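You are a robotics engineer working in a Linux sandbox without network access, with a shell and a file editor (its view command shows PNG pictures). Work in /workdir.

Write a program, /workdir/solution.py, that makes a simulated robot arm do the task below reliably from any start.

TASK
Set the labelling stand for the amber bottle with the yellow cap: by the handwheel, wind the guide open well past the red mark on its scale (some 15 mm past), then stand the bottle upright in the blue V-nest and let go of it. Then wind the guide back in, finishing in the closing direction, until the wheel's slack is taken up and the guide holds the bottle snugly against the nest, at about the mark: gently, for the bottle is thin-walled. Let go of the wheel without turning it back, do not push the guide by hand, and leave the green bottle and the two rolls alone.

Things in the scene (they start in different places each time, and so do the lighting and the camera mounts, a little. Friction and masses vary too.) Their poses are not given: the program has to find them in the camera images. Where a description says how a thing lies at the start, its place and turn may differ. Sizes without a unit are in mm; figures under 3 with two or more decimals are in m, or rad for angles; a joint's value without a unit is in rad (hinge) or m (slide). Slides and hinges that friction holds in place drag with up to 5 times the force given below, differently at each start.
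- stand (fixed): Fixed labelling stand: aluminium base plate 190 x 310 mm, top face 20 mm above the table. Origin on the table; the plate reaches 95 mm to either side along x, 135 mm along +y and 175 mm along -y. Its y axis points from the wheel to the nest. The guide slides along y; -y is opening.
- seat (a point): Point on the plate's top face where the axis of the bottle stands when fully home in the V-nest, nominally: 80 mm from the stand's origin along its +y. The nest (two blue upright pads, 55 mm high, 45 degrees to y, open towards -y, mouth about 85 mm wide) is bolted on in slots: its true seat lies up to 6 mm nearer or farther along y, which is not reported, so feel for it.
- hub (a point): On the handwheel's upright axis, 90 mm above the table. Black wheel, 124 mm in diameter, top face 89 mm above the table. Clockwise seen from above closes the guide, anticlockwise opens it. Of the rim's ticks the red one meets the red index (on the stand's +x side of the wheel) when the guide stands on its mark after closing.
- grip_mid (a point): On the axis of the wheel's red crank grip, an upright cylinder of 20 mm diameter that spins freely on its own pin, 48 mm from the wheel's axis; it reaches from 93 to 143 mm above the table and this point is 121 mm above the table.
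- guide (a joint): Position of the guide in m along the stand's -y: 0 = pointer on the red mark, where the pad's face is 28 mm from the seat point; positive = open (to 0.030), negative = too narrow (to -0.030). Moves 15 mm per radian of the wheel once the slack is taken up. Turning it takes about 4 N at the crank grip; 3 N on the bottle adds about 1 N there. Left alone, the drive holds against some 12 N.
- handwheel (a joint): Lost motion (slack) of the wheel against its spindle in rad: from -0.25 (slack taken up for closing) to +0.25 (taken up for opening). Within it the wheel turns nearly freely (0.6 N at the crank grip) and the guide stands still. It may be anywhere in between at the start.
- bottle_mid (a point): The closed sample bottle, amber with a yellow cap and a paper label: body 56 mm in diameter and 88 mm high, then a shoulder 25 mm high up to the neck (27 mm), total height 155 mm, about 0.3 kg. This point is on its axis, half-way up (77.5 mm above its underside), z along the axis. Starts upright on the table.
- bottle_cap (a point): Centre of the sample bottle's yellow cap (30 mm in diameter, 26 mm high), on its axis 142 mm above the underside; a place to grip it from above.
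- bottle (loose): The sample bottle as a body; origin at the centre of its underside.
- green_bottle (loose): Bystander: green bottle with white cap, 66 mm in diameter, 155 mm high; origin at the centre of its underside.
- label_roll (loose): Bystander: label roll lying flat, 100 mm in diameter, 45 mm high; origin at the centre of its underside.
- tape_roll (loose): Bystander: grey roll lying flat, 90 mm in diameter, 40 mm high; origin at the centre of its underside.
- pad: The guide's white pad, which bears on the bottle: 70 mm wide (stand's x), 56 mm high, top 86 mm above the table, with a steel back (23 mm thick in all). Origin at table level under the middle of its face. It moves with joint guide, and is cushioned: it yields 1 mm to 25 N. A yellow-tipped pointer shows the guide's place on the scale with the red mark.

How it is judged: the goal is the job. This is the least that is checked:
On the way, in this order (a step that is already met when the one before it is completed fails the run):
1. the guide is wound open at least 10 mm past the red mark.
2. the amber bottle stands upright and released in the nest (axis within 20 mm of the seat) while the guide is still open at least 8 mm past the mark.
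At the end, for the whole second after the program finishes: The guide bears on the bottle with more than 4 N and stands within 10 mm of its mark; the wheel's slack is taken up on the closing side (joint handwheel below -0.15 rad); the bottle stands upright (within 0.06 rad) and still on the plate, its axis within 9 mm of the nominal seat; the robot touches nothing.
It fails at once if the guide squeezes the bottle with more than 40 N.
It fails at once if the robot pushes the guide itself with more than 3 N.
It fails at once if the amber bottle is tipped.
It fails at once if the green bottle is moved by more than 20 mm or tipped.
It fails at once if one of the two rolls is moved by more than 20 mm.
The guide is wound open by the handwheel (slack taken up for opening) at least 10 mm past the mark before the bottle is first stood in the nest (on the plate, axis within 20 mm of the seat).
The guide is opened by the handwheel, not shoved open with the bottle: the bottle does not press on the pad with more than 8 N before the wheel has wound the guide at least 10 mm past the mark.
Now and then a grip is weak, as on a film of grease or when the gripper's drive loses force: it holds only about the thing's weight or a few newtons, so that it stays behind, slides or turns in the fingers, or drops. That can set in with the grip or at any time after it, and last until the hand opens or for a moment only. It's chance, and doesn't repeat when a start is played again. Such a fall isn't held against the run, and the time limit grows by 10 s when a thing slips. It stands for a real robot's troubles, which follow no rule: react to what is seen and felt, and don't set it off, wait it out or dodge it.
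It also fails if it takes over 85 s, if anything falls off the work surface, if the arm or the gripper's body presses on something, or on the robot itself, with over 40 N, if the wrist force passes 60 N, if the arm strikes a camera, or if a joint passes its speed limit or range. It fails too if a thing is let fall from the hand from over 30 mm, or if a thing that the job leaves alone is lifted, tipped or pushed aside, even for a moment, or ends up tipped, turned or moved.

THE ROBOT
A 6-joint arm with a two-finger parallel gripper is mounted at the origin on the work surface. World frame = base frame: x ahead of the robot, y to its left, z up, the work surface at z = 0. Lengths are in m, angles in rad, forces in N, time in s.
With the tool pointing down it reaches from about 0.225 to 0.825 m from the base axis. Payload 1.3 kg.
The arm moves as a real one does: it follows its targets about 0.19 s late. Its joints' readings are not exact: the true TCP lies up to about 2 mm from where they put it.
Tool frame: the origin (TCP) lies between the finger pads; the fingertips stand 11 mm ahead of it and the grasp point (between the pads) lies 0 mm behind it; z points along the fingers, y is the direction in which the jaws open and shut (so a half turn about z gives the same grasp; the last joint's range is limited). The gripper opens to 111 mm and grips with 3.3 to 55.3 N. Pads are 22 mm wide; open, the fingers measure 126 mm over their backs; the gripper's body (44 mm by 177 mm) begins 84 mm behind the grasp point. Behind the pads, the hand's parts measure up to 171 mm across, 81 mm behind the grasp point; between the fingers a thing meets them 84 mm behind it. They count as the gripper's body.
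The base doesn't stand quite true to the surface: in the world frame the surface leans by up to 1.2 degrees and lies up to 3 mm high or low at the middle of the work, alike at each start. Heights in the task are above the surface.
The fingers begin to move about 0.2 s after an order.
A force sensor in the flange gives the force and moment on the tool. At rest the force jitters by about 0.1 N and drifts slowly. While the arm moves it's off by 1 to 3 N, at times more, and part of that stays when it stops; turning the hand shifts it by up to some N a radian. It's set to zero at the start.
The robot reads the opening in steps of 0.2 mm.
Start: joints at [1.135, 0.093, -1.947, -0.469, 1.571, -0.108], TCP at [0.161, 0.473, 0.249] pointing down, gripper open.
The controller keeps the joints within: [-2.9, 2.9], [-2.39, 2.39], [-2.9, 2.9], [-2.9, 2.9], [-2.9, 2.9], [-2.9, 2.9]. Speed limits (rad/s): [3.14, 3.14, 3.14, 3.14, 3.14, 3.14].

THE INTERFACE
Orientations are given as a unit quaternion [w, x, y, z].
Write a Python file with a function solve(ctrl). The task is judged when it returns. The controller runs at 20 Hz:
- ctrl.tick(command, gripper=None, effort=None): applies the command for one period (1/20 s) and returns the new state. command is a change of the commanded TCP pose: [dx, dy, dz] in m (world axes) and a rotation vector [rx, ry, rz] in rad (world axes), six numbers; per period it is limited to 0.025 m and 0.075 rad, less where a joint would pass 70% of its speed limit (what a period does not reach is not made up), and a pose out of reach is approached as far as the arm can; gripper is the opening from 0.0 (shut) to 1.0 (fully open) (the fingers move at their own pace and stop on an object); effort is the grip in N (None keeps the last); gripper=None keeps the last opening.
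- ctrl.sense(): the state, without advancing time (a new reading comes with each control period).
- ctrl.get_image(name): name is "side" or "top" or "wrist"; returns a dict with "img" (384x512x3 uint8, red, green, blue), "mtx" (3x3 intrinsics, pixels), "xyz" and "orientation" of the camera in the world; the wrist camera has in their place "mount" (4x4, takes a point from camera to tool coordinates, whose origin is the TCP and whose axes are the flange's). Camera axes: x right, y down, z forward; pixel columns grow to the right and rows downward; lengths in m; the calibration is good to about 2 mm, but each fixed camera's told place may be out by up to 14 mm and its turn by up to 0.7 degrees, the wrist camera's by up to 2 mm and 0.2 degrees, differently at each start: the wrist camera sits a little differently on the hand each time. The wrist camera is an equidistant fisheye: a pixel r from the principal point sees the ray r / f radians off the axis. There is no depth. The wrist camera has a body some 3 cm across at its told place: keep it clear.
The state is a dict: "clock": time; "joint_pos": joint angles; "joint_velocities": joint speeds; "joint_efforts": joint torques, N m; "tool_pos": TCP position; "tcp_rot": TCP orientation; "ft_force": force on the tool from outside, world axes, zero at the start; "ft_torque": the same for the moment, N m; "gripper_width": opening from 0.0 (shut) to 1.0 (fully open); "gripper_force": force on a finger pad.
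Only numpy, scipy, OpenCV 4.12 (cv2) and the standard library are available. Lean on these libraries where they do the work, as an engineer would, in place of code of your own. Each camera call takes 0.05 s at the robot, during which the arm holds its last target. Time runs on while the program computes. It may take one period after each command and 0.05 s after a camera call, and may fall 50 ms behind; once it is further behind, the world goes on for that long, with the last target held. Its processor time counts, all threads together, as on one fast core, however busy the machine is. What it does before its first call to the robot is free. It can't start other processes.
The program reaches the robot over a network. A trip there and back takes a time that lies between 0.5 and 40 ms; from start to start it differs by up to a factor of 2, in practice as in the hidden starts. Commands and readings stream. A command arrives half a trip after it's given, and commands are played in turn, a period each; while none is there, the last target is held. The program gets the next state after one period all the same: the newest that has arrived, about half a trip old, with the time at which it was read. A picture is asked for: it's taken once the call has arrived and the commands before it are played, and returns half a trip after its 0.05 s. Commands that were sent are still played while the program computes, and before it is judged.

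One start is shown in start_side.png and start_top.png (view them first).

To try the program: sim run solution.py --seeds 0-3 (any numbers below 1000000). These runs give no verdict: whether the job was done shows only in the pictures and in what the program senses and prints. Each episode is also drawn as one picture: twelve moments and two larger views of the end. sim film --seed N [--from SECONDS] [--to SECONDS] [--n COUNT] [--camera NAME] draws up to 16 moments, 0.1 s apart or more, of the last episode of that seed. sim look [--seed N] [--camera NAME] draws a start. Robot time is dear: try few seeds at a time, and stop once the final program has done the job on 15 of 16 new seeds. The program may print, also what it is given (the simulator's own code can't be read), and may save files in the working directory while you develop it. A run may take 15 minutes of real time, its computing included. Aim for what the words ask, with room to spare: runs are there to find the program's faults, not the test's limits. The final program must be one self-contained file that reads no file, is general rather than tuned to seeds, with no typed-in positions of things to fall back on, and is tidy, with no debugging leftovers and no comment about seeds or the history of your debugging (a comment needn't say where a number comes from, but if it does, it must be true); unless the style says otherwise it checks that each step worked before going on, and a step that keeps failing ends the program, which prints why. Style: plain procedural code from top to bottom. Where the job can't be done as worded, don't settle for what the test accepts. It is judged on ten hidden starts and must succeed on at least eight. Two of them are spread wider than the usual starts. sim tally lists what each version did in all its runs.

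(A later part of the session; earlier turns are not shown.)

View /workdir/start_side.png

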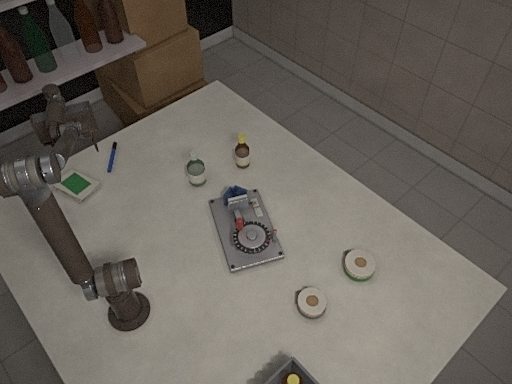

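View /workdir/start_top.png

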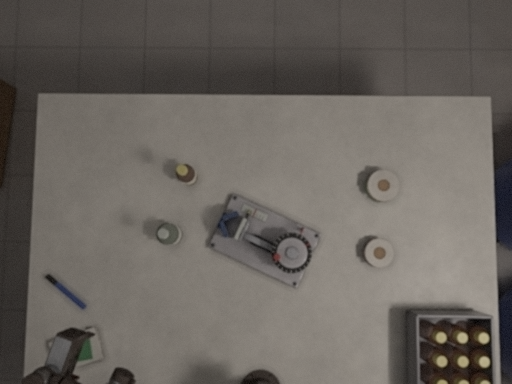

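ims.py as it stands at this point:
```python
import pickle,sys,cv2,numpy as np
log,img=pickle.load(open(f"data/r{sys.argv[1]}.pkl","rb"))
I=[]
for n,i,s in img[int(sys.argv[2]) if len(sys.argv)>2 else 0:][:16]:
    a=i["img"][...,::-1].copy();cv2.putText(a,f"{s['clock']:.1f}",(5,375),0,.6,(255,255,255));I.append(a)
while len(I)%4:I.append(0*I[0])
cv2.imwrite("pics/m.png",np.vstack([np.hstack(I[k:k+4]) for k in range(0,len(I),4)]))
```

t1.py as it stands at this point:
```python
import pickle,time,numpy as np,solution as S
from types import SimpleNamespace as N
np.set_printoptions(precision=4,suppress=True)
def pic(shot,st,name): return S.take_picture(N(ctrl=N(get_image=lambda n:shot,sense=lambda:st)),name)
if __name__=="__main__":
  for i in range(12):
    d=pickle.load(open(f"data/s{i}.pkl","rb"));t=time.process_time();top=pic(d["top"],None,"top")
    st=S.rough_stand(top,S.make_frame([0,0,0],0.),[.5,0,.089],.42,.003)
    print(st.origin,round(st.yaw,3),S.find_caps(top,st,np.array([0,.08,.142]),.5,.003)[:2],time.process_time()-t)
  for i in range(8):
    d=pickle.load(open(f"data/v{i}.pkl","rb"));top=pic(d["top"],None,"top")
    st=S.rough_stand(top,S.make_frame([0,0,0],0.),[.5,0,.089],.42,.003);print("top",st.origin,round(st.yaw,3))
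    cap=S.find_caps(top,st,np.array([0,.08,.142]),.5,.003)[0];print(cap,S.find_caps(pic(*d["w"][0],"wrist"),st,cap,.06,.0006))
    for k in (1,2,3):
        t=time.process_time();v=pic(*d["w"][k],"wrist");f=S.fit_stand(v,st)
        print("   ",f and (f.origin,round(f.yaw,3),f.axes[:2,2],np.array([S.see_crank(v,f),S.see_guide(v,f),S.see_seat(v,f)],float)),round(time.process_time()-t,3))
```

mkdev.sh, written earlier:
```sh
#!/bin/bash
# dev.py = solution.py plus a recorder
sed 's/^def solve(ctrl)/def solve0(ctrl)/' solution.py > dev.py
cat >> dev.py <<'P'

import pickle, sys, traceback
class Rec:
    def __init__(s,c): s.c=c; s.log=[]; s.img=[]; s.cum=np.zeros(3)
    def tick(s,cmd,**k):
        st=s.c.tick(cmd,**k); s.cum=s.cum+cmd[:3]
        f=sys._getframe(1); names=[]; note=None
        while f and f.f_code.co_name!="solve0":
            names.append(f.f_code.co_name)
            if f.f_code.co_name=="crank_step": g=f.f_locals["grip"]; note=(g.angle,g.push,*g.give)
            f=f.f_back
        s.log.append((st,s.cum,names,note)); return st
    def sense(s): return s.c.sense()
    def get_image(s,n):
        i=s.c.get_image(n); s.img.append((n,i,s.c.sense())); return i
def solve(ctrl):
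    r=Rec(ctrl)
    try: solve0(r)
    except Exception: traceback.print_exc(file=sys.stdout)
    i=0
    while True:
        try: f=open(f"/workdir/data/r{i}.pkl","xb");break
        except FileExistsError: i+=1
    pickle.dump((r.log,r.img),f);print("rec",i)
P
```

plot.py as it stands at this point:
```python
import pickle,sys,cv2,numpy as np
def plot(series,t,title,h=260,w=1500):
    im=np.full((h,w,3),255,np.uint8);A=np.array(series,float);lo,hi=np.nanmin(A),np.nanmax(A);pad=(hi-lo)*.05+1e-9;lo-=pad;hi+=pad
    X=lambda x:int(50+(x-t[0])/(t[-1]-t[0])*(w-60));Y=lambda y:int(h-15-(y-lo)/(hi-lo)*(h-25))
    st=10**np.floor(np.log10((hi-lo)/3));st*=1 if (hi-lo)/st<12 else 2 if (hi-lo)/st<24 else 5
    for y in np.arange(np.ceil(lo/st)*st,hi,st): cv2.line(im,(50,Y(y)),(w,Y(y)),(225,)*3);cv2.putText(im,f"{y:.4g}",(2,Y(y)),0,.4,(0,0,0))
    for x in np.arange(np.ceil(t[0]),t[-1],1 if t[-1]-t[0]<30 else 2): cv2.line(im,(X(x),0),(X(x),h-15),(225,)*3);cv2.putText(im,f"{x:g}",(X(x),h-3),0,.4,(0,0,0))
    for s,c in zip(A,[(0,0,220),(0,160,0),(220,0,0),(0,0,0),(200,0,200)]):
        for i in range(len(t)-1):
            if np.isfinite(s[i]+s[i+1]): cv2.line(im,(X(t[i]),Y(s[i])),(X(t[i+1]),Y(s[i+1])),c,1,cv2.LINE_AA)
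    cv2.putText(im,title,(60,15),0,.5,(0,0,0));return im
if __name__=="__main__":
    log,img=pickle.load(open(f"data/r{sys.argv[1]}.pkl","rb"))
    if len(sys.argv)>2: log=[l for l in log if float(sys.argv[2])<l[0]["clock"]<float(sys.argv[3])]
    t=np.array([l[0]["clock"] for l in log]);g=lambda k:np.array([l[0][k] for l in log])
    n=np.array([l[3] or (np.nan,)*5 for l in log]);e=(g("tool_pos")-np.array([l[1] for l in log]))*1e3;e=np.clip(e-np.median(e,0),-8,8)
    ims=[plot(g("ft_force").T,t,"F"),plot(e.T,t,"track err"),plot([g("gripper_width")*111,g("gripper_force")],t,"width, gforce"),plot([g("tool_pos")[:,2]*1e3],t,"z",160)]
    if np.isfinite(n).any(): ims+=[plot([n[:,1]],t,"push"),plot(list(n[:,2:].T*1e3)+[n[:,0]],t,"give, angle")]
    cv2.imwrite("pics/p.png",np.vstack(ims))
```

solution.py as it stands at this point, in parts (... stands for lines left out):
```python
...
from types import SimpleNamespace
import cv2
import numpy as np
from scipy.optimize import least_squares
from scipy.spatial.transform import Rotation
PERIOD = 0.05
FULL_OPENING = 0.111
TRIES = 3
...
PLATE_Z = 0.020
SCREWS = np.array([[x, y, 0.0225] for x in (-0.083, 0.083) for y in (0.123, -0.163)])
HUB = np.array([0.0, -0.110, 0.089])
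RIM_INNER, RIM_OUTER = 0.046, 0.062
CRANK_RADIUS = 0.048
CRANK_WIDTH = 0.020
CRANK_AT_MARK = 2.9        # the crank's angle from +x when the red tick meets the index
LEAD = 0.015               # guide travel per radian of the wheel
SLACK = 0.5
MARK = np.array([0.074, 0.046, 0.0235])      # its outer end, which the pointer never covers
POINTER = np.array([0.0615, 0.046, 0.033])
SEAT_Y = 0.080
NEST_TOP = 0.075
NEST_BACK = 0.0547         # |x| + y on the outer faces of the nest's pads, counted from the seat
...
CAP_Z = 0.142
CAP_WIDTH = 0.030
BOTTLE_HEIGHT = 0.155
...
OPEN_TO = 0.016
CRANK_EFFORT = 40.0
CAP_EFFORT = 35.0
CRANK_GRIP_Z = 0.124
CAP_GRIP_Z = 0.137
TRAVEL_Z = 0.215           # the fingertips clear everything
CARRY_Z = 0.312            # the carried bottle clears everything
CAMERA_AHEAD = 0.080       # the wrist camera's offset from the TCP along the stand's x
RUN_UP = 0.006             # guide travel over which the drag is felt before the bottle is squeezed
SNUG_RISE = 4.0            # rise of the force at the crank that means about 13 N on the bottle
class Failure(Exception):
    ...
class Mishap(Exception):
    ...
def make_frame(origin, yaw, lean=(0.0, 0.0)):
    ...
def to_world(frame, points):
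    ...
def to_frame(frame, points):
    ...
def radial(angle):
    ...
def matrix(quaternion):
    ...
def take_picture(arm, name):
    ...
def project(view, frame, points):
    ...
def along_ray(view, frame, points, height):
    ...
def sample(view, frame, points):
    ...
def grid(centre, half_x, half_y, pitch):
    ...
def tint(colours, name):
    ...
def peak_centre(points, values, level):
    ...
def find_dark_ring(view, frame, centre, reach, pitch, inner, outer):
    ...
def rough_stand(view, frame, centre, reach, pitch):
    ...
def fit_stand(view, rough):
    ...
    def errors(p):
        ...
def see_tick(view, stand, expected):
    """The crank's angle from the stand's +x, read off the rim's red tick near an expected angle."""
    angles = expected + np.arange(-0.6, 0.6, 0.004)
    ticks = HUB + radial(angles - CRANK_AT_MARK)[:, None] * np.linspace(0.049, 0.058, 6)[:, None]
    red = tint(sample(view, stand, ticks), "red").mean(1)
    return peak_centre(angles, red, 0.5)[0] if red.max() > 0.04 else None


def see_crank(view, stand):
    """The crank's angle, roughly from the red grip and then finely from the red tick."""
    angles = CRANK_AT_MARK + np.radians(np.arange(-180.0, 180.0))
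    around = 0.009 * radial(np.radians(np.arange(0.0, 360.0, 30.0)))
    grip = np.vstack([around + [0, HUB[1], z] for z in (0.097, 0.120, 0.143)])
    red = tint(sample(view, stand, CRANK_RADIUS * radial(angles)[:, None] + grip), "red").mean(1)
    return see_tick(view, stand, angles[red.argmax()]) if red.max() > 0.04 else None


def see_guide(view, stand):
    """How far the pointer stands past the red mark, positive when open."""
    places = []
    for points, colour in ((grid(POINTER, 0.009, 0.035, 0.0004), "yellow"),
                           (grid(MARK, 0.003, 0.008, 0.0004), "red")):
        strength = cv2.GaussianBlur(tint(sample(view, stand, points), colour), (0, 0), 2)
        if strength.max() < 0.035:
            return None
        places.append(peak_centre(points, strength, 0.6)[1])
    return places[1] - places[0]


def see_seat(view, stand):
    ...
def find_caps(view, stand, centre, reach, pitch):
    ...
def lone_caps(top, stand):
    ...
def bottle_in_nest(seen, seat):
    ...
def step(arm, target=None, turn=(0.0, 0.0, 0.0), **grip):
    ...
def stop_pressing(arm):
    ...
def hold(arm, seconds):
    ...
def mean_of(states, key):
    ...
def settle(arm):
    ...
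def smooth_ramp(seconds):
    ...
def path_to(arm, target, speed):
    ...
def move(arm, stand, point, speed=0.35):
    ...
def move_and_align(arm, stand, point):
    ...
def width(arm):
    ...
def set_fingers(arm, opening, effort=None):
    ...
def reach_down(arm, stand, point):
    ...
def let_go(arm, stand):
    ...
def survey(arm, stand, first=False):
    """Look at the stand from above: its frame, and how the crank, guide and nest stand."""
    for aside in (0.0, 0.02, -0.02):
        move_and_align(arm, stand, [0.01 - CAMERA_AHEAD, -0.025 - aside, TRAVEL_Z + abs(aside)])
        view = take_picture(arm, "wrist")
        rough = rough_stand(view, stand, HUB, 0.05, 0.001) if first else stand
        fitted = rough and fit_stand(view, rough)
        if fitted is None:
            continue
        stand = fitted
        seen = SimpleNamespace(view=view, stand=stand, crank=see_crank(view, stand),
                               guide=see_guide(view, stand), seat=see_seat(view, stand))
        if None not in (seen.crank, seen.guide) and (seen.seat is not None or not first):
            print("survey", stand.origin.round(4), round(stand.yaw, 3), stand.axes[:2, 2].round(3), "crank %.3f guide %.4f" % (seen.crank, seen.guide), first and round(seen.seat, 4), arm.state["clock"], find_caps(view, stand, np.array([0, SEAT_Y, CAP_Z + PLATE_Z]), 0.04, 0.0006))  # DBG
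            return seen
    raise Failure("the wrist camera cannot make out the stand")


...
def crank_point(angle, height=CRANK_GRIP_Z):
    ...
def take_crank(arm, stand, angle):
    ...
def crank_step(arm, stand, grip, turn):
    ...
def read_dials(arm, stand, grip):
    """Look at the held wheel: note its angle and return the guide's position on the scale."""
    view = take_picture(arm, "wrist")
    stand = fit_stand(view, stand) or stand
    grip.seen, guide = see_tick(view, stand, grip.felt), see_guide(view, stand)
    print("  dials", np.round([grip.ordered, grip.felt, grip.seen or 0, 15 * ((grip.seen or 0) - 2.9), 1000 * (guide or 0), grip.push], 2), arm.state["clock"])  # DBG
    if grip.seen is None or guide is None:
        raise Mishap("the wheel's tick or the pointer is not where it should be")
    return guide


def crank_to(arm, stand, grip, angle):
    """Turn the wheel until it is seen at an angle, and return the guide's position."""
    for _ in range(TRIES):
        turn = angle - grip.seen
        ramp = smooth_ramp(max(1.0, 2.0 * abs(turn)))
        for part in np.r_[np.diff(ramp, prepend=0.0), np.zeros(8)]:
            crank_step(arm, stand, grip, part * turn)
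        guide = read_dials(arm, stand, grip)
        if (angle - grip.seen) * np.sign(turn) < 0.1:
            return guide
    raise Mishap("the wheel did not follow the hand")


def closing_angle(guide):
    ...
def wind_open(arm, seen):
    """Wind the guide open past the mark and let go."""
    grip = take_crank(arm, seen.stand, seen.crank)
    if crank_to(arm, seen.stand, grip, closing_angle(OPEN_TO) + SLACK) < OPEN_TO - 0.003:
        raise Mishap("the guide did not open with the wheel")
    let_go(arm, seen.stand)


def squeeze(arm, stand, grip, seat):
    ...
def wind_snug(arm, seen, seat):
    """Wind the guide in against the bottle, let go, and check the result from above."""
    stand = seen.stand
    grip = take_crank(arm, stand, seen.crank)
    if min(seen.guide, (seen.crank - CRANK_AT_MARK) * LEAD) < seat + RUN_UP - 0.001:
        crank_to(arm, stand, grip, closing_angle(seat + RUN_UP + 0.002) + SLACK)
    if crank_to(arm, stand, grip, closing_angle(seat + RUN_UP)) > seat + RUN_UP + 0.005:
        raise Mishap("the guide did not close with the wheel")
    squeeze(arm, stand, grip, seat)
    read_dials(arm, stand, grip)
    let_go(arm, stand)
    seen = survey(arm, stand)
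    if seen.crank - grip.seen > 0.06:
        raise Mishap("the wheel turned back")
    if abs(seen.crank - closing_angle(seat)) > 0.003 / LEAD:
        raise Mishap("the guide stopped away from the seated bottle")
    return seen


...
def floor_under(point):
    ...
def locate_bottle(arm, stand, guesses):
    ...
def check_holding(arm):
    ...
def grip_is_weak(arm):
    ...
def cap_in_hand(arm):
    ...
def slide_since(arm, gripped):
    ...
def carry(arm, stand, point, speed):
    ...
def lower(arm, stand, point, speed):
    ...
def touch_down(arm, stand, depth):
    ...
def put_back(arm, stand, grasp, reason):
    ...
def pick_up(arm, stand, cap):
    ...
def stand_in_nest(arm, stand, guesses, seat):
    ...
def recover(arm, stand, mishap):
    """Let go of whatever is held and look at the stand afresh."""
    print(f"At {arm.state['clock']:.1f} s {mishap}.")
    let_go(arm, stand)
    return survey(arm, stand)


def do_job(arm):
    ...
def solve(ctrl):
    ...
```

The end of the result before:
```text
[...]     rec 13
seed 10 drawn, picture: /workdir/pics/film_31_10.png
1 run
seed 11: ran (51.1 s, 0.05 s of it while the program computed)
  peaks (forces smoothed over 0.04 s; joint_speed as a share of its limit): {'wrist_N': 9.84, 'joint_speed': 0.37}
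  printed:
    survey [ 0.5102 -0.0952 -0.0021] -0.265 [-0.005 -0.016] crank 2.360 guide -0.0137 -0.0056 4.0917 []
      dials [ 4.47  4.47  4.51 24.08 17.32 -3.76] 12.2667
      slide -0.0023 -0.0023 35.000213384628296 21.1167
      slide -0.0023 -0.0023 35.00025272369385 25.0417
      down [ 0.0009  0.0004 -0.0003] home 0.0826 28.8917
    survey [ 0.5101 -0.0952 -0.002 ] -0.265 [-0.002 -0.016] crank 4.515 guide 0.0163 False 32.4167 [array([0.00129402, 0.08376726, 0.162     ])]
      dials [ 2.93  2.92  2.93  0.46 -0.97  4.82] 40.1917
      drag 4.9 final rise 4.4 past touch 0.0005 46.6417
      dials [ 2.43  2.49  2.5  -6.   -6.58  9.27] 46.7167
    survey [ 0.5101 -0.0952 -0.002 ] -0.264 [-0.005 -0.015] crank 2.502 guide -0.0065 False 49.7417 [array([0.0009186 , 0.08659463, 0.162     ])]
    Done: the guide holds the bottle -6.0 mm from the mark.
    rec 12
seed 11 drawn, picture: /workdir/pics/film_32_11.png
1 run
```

```bash
cd /workdir; python3 ims.py 10 1; cp pics/m.png pics/m2.png; python3 ims.py 11 4;  sim film --seed 8 --from 24.3 --to 26 --n 12 --camera side
```

View /workdir/pics/m2.png

View /workdir/pics/m.png

```text
picture: /workdir/pics/part_1_8.png
```

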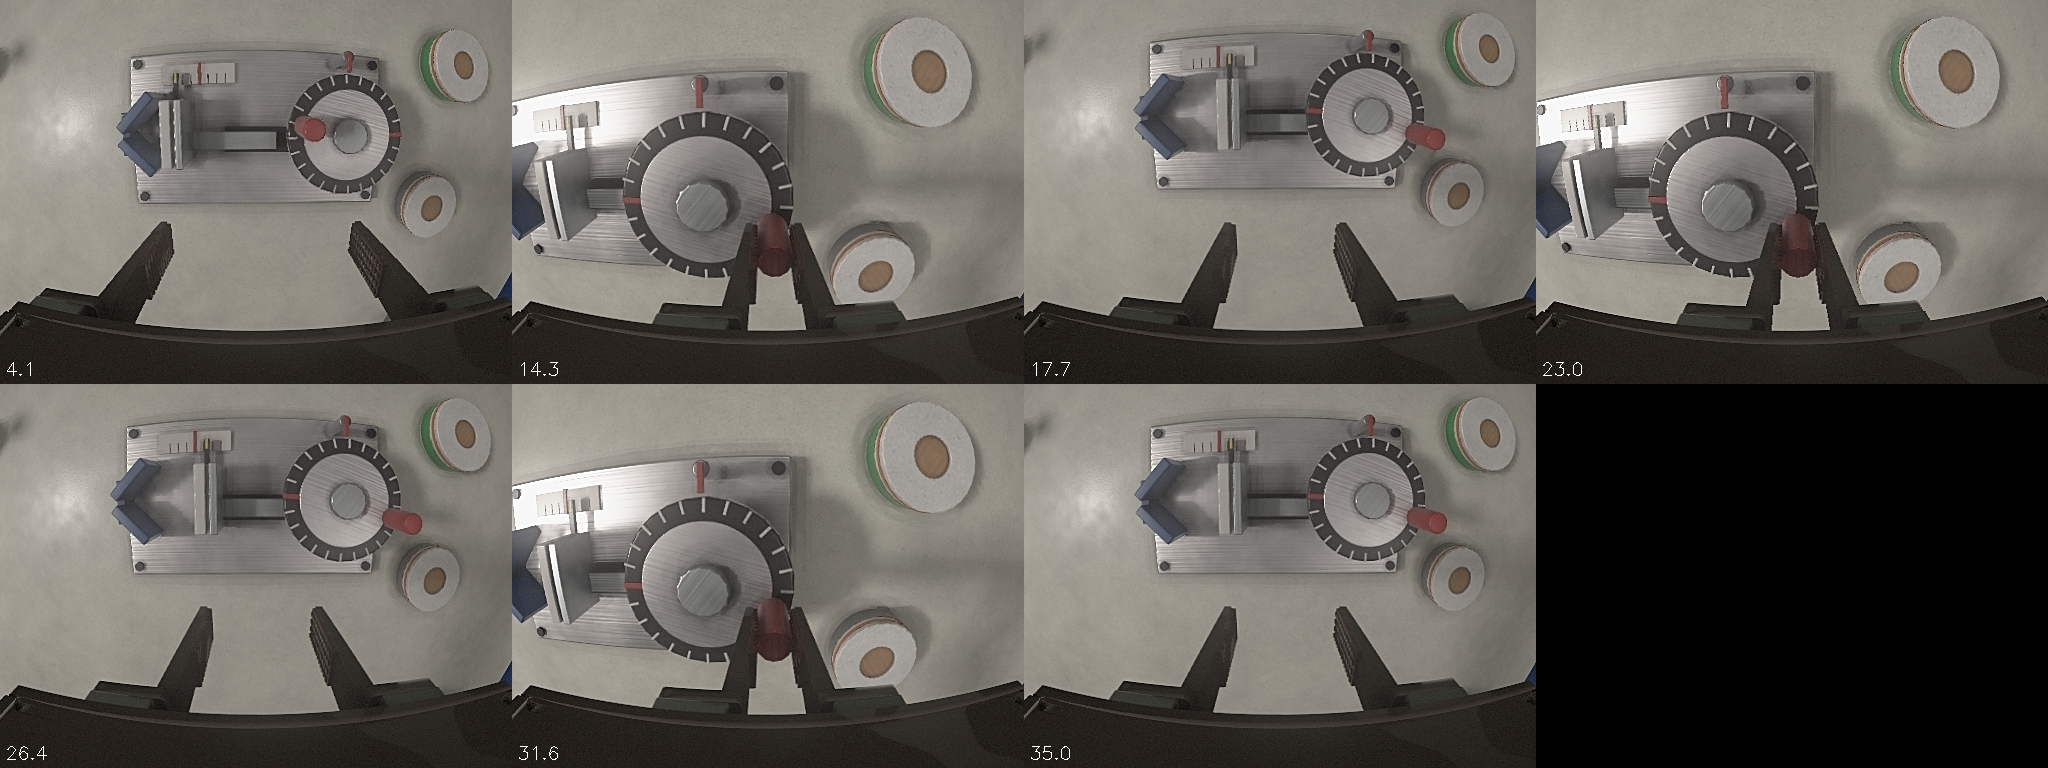

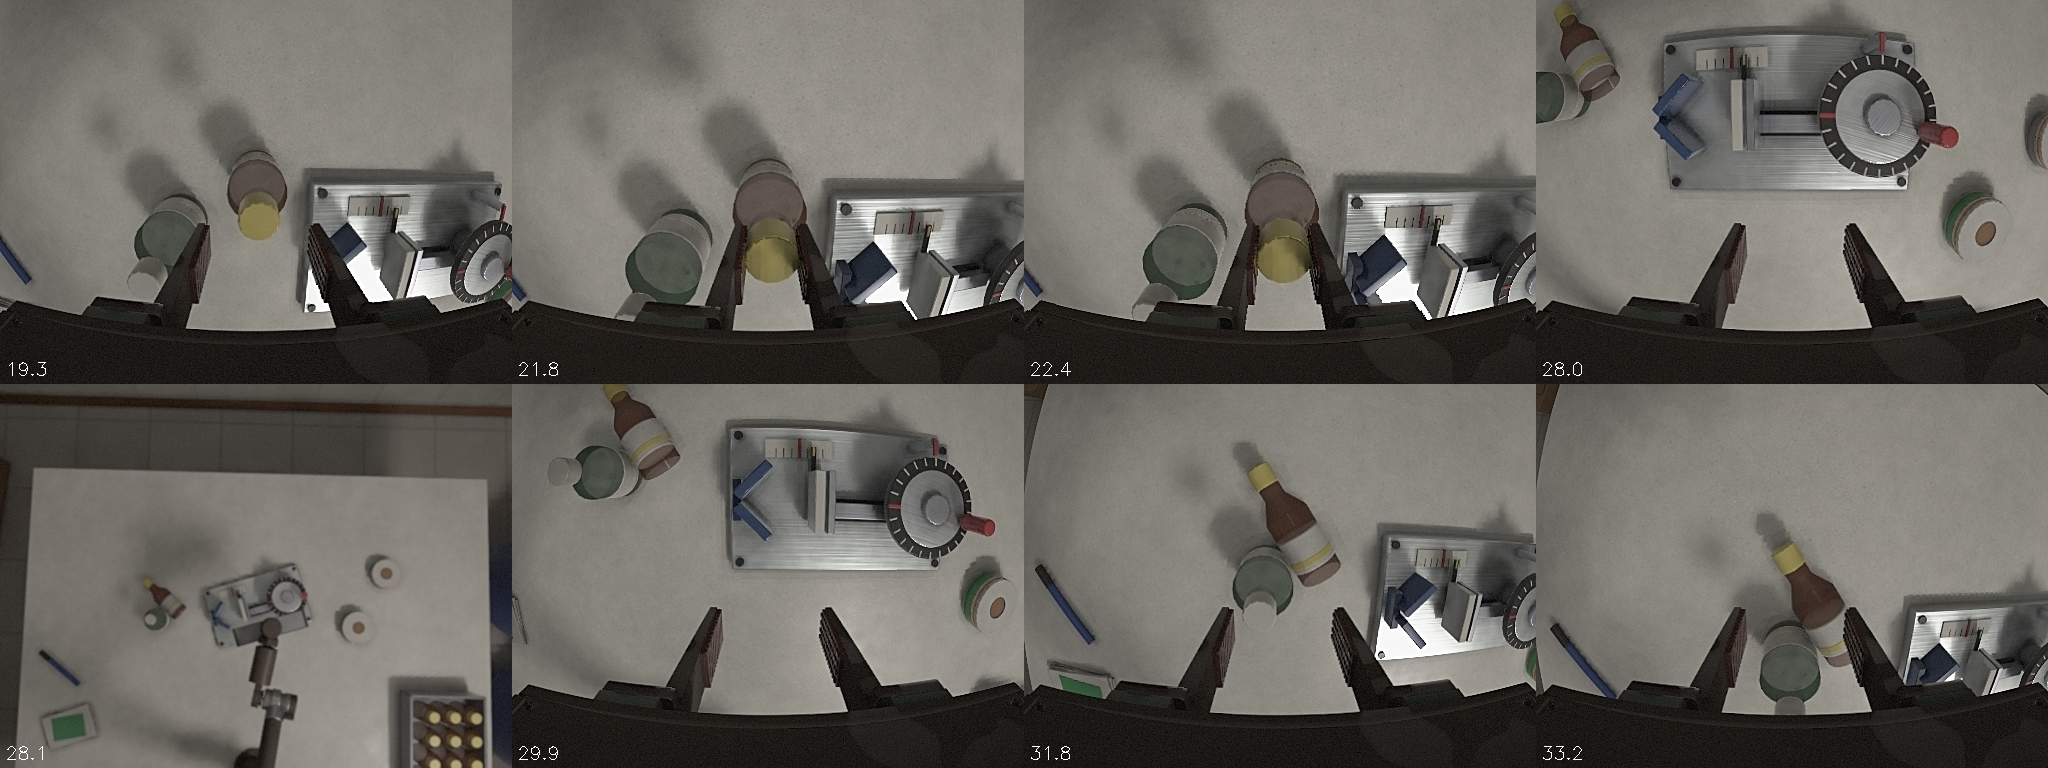

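```bash
cd /workdir; python3 - <<'E'
s=open("solution.py").read()
def rep(a,b):
    global s
    assert s.count(a)==1,a
    s=s.replace(a,b)
rep('''    return see_tick(view, stand, angles[red.argmax()]) if red.max() > 0.04 else None
''','''    if red.max() < 0.04:
        return None
    rough = peak_centre(angles, red * (np.abs(angles - angles[red.argmax()]) < 0.4), 0.8)[0]
    return see_tick(view, stand, rough)
''')
rep('''    """The crank's angle from the stand's +x, read off the rim's red tick near an expected angle."""''',
'''    """The crank's angle from +x, read off the red tick; the expected angle if glare hides that."""''')
rep('if red.max() > 0.04 else None\n\n\ndef see_crank','if red.max() > 0.04 else expected\n\n\ndef see_crank')
rep('''positive when open."""''','''positive when open; None in glare."""''')
rep("if None not in (seen.crank, seen.guide) and (seen","if seen.crank is not None and (seen")
rep('''(seen.crank, seen.guide), first''','''(seen.crank, seen.guide or 9), first''')
rep('''    for aside in (0.0, 0.02, -0.02):
        move_and_align(arm, stand, [0.01 - CAMERA_AHEAD, -0.025 - aside, TRAVEL_Z + abs(aside)])
''','''    for x, y, above in ((0.01, -0.025, 0.0), (0.07, -0.02, 0.02), (-0.01, -0.06, 0.06)):
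        move_and_align(arm, stand, [x - CAMERA_AHEAD, y, TRAVEL_Z + above])
''')
rep('''    if grip.seen is None or guide is None:
        raise Mishap("the wheel's tick or the pointer is not where it should be")
    return guide
''','''    return guide
''')
rep('''note its angle and return the guide's position on the scale."""''','''note its angle and return what the guide's pointer shows."""''')
rep('''and return the guide's position."""''','''and return what the pointer shows then."""''')
rep('''    if crank_to(arm, seen.stand, grip, closing_angle(OPEN_TO) + SLACK) < OPEN_TO - 0.003:
''','''    guide = crank_to(arm, seen.stand, grip, closing_angle(OPEN_TO) + SLACK)
    if guide is not None and guide < OPEN_TO - 0.004:
''')
rep('''    if min(seen.guide, (seen.crank - CRANK_AT_MARK) * LEAD) < seat + RUN_UP - 0.001:
        crank_to(arm, stand, grip, closing_angle(seat + RUN_UP + 0.002) + SLACK)
    if crank_to(arm, stand, grip, closing_angle(seat + RUN_UP)) > seat + RUN_UP + 0.005:
''','''    start = closing_angle(seat + RUN_UP)
    if seen.crank < start + 0.1:
        crank_to(arm, stand, grip, start + SLACK + 0.1)
    guide = crank_to(arm, stand, grip, start)
    if guide is not None and guide > seat + RUN_UP + 0.005:
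''')
rep('''                               guide=see_guide(view, stand), seat''','''                               guide=see_guide(view, stand),  # DBG
                               seat''')
rep("and how the crank, guide and nest stand","the crank's angle and the true seat")
rep('''    print(f"At {arm.state['clock']:.1f} s {mishap}.")
''','''    print(f"At {arm.state['clock']:.1f} s {mishap}.")
''')
open("solution.py","w").write(s)
E
./mkdev.sh
cat > mkf.py <<'E'
import sys
name,cond,n,act=sys.argv[1:5]
s=open("dev.py").read()
s=s.replace("        st=s.c.tick(cmd,**k);",f'''        f=sys._getframe(1); N=[]
        while f: N.append(f.f_code.co_name); f=f.f_back
        s.n=getattr(s,"n",0)
        if ({cond}) or s.n>={n}: s.n+=1
        {act.replace("NN",n)}
        st=s.c.tick(cmd,**k);''')
open(name,"w").write(s)
E
DROP='k=dict(gripper=.36) if s.n==NN else dict(gripper=0.) if s.n==NN+4 else k'
python3 mkf.py f1.py '"carry" in N and "pick_up" not in N' 8 "$DROP"
python3 mkf.py f2.py '"lower" in N' 3 "$DROP"
python3 mkf.py f3.py '"pick_up" in N and N[2]=="pick_up"' 12 'k=dict(effort=12.) if s.n==NN else k'
(sim run f1.py --seeds 12 >o1 & sim run f2.py --seeds 9 >o2 & sim run f3.py --seeds 13 >o3 ; wait); cat o1 o2 o3
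```

```text
seed 12: ran (49.8 s)
  peaks (forces smoothed over 0.04 s; joint_speed as a share of its limit): {'wrist_N': 11.47, 'joint_speed': 0.3}
  printed:
    survey [ 6.443e-01 -6.150e-02  4.000e-04] -0.221 [-0.001 -0.024] crank 2.432 guide -0.0158 0.0026 3.625 []
      dials [ 4.47  4.48  4.48 23.76 15.05 -4.58] 12.8167
      slide -0.0004 0.0038 21.231940984725952 22.35
    At 23.0 s the bottle slides in the fingers.
    survey [ 6.443e-01 -6.140e-02  5.000e-04] -0.221 [-0.001 -0.023] crank 4.483 guide 0.0140 False 27.7417 []
      slide -0.0011 -0.001 34.99139606952667 35.2667
    At 37.4 s the bottle slipped out of the fingers.
    survey [ 6.442e-01 -6.140e-02  3.000e-04] -0.222 [ 0.001 -0.025] crank 4.484 guide 0.0139 False 41.4083 []
    Stopped: the bottle does not stand upright.
    rec 15
seed 12 drawn, picture: /workdir/pics/film_36_12.png
1 run
seed 9: ran (66.97 s, 0.05 s of it while the program computed)
  peaks (forces smoothed over 0.04 s; joint_speed as a share of its limit): {'wrist_N': 14.06, 'joint_speed': 0.39}
  printed:
    survey [ 0.465  -0.118  -0.0018] 0.305 [-0.003 -0.018] crank 1.395 guide -0.0260 -0.0062 4.1417 []
      dials [ 4.47  4.39  4.42 22.78  0.   -4.66] 14.2667
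      slide -0.0036 0.0014 13.066292256116867 23.6167
    At 24.3 s the bottle slides in the fingers.
    survey [ 0.4648 -0.1182 -0.0019] 0.305 [-0.001 -0.017] crank 4.421 guide 0.0148 False 29.4417 []
      slide -0.0038 -0.0039 35.000930428504944 36.6583
      slide -0.0038 -0.0039 35.00088393688202 41.7417
      down [ 0.0012 -0.0003 -0.0005] home 0.0832 45.3917
    survey [ 0.4649 -0.1182 -0.002 ] 0.305 [-0.003 -0.016] crank 4.419 guide 0.0153 False 49.225 [array([0.00140583, 0.08578815, 0.162     ])]
      dials [2.89 2.95 2.95 0.78 0.   4.16] 56.5083
      drag 4.1 final rise 4.5 past touch 0.0002 62.4083
      dials [ 2.37  2.47  2.48 -6.31  0.    8.59] 62.4833
    survey [ 0.4649 -0.1182 -0.0018] 0.305 [-0.004 -0.016] crank 2.482 guide -0.0061 False 65.6083 [array([-0.0001948,  0.0889541,  0.162    ])]
    Done: the guide holds the bottle -6.3 mm from the mark.
    rec 16
seed 9 drawn, picture: /workdir/pics/film_35_9.png
1 run
seed 13: ran (52.18 s)
  peaks (forces smoothed over 0.04 s; joint_speed as a share of its limit): {'wrist_N': 12.16, 'joint_speed': 0.35}
  printed:
    survey [ 5.249e-01 -8.500e-02 -5.000e-04] 0.051 [ 0.001 -0.015] crank 2.496 guide -0.0131 -0.0056 4.2167 []
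      dials [ 4.47  4.43  4.44 23.07  0.   -4.9 ] 13.0083
      slide -0.0032 -0.0034 35.000563859939575 21.6833
      slide -0.0032 -0.0032 35.00074088573456 25.575
      down [ 0.0015  0.0002 -0.0008] home 0.0826 29.475
    survey [ 0.5249 -0.0851 -0.001 ] 0.052 [ 0.001 -0.016] crank 4.436 guide 0.0153 False 33.075 [array([0.00166461, 0.08490894, 0.162     ])]
      dials [2.93 3.12 3.13 3.45 0.   4.6 ] 40.7167
      dials [2.72 3.01 3.02 1.86 0.   4.68] 42.2083
      drag 5.0 final rise 4.0 past touch 0.0010 47.5583
      dials [ 2.36  2.45  2.45 -6.7   0.    9.03] 47.6583
    survey [ 0.525  -0.0852 -0.0007] 0.052 [-0.    -0.016] crank 2.456 guide -0.0067 False 50.8583 [array([-0.00018801,  0.08849412,  0.162     ])]
    Done: the guide holds the bottle -6.7 mm from the mark.
    rec 14
seed 13 drawn, picture: /workdir/pics/film_37_13.png
1 run
```

```bash
cd /workdir; sed -i 's/note=(g.ordered,g.push,\*(g.drift+2.5e-4\*g.strain))/note=(g.ordered,g.push,*(g.drift+2.5e-4*g.strain),g.felt)/' mkdev.sh; python3 - <<'E'
from plot import *
from t1 import S,pic
log,img=pickle.load(open("data/r14.pkl","rb"))
st=S.make_frame([.525,-.085,-.0007],.052,(.016,0))
L=[l for l in log if 36<l[0]["clock"]<48.5 and l[3]]
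t=np.array([l[0]["clock"] for l in L]);g=lambda k:np.array([l[0][k] for l in L]);n=np.array([l[3] for l in L])
p=S.to_frame(st,g("tool_pos"))-S.HUB;a=np.unwrap(np.arctan2(p[:,1],p[:,0]))+2*np.pi
q=g("joint_pos")
cv2.imwrite("pics/p.png",np.vstack([plot([a,n[:,0]],t,"angle"),plot([a-n[:,0]],t,"lag"),plot([n[:,1]],t,"push"),plot((g("ft_force")-g("ft_force")[0]).T,t,"F"),plot((q-q[len(q)//3]).T[:5].clip(-.05,.05),t,"q"),plot(n[:,2:5].T*1e3,t,"give")]))
E
sim film --seed 12 --from 37.0 --to 38.5 --n 16 --camera wrist
```

View /workdir/pics/p.png

```text
picture: /workdir/pics/part_2_12.png
```

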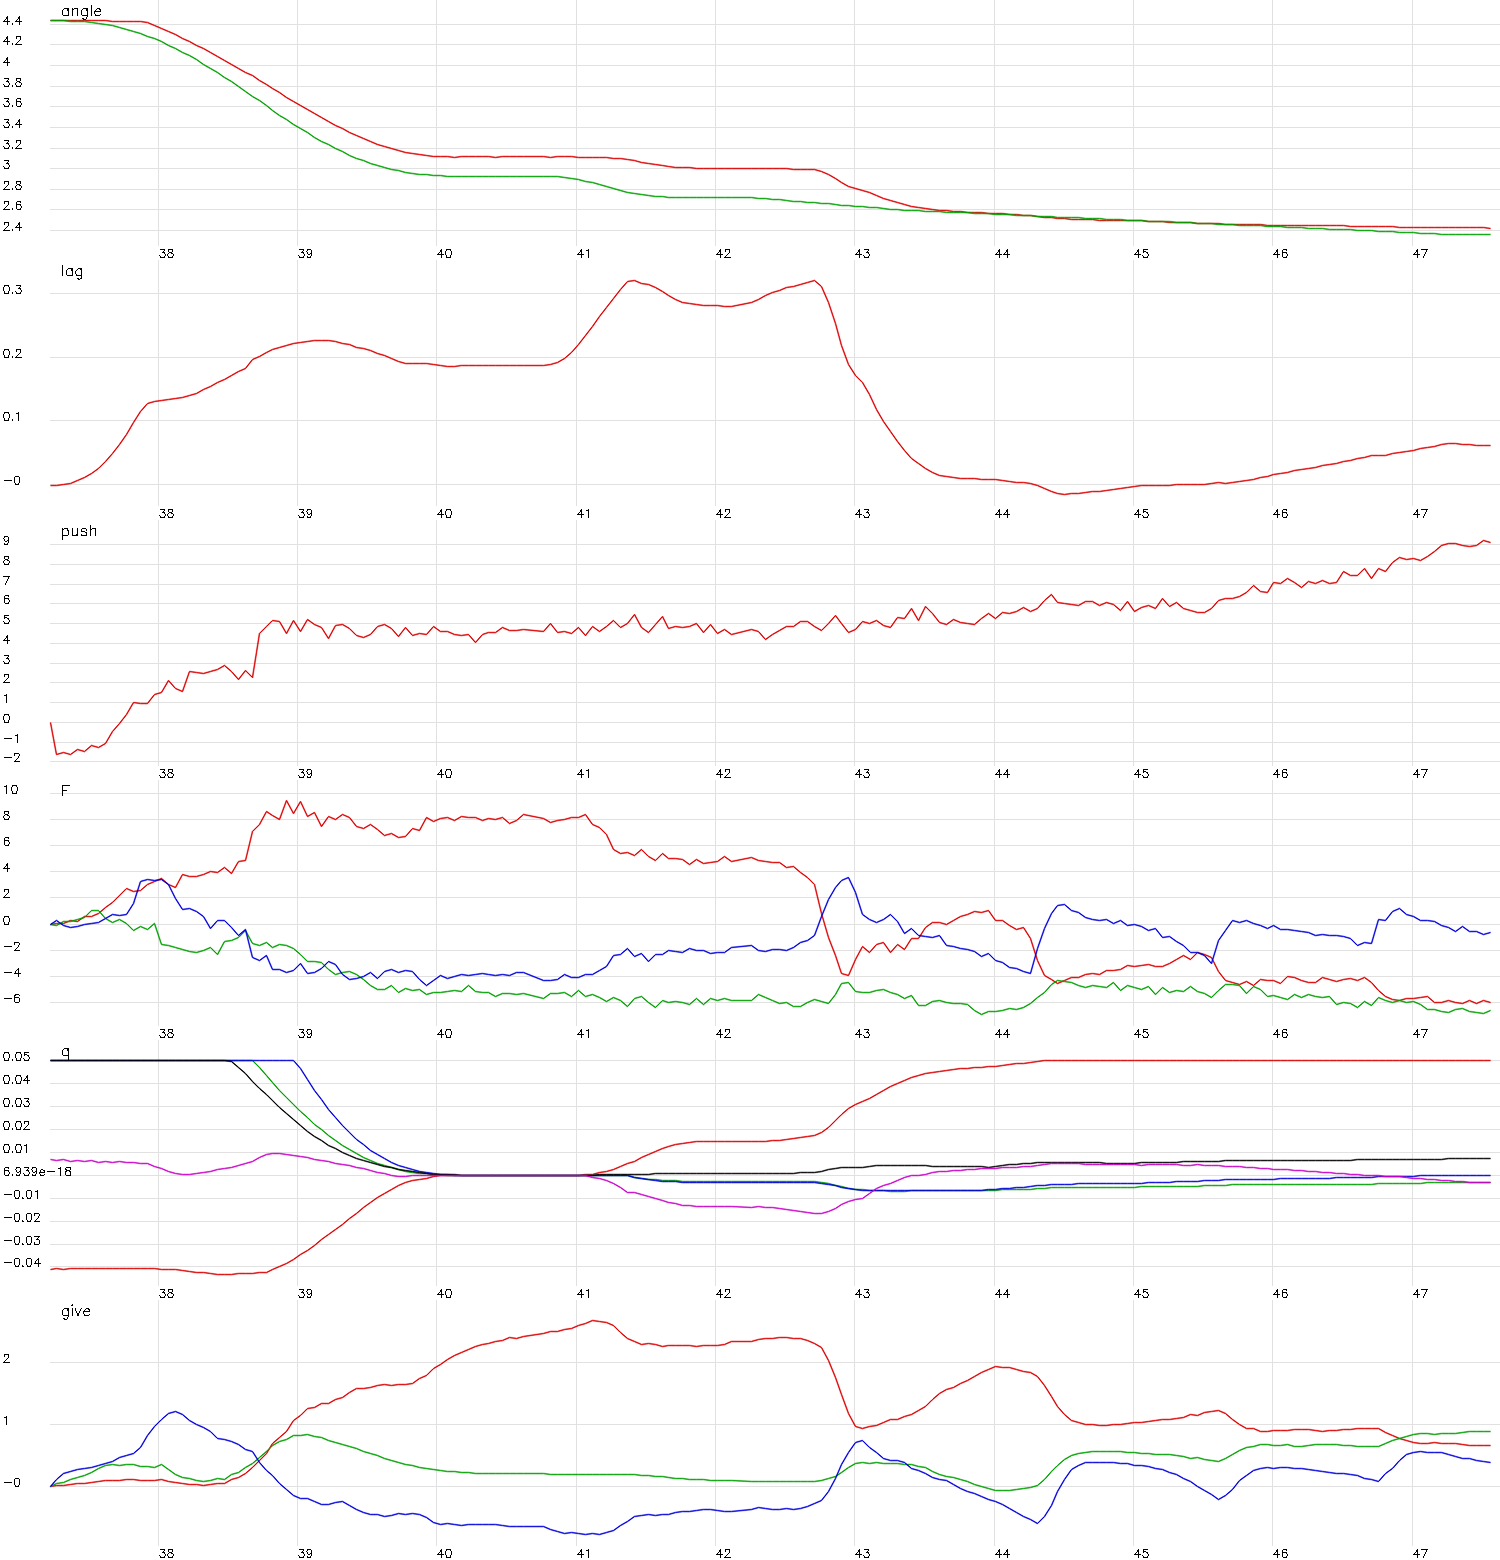

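```bash
cd /workdir; python3 - <<'E'
from plot import *
from t1 import S,pic
log,img=pickle.load(open("data/r14.pkl","rb"))
L=[l for l in log if 35<l[0]["clock"]<49.5]
t=np.array([l[0]["clock"] for l in L]);g=lambda k:np.array([l[0][k] for l in L])
e=g("joint_efforts");R=S.Rotation.from_quat(g("tcp_rot"),scalar_first=True);rv=(R*R[0].inv()).as_rotvec()
err=(g("tool_pos")-np.array([l[1] for l in L]));err=(err-err[35])*1e3
cv2.imwrite("pics/p.png",np.vstack([plot((e-e[35]).T[:3],t,"tau123"),plot((e-e[35]).T[3:],t,"tau456"),plot((g("ft_torque")-g("ft_torque")[35]).T,t,"M"),plot(rv.T*1e3,t,"tilt mrad"),plot(err.clip(-16,16).T,t,"err"),plot(g("joint_velocities").clip(-.05,.05).T[:5],t,"qd")]))
print(e[35])
import glob
ims=[]
for r in (5,6,7,8,9,12,13,16):
    log,img=pickle.load(open(f"data/r{r}.pkl","rb"))
    L=[l for l in log if l[3] and "wind_snug" in l[2]][-260:]
    t=np.array([l[0]["clock"] for l in L]);n=np.array([l[3][:2] for l in L])
    top=pic(img[0][1],None,"top");st=S.rough_stand(top,S.make_frame([0,0,0],0.),[.5,0,.089],.42,.003);v=pic(*img[1][1:],"wrist");st=S.fit_stand(v,S.rough_stand(v,st,S.HUB,.05,.001))
    p=S.to_frame(st,np.array([l[0]["tool_pos"] for l in L]))-S.HUB;a=np.arctan2(p[:,1],p[:,0])%(2*np.pi)
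    ims.append(plot([(a-n[:,0])*48,n[:,1]],t,f"{r} lag mm, push",220,900))
cv2.imwrite("pics/m.png",np.vstack([np.hstack(ims[i:i+2]) for i in range(0,8,2)]))
E
```

View /workdir/pics/p.png

View /workdir/pics/m.png

View /workdir/pics/part_2_12.png

```text
[ 0.6547 -7.8246  4.7284 -3.0949 -0.111   0.1206]
```

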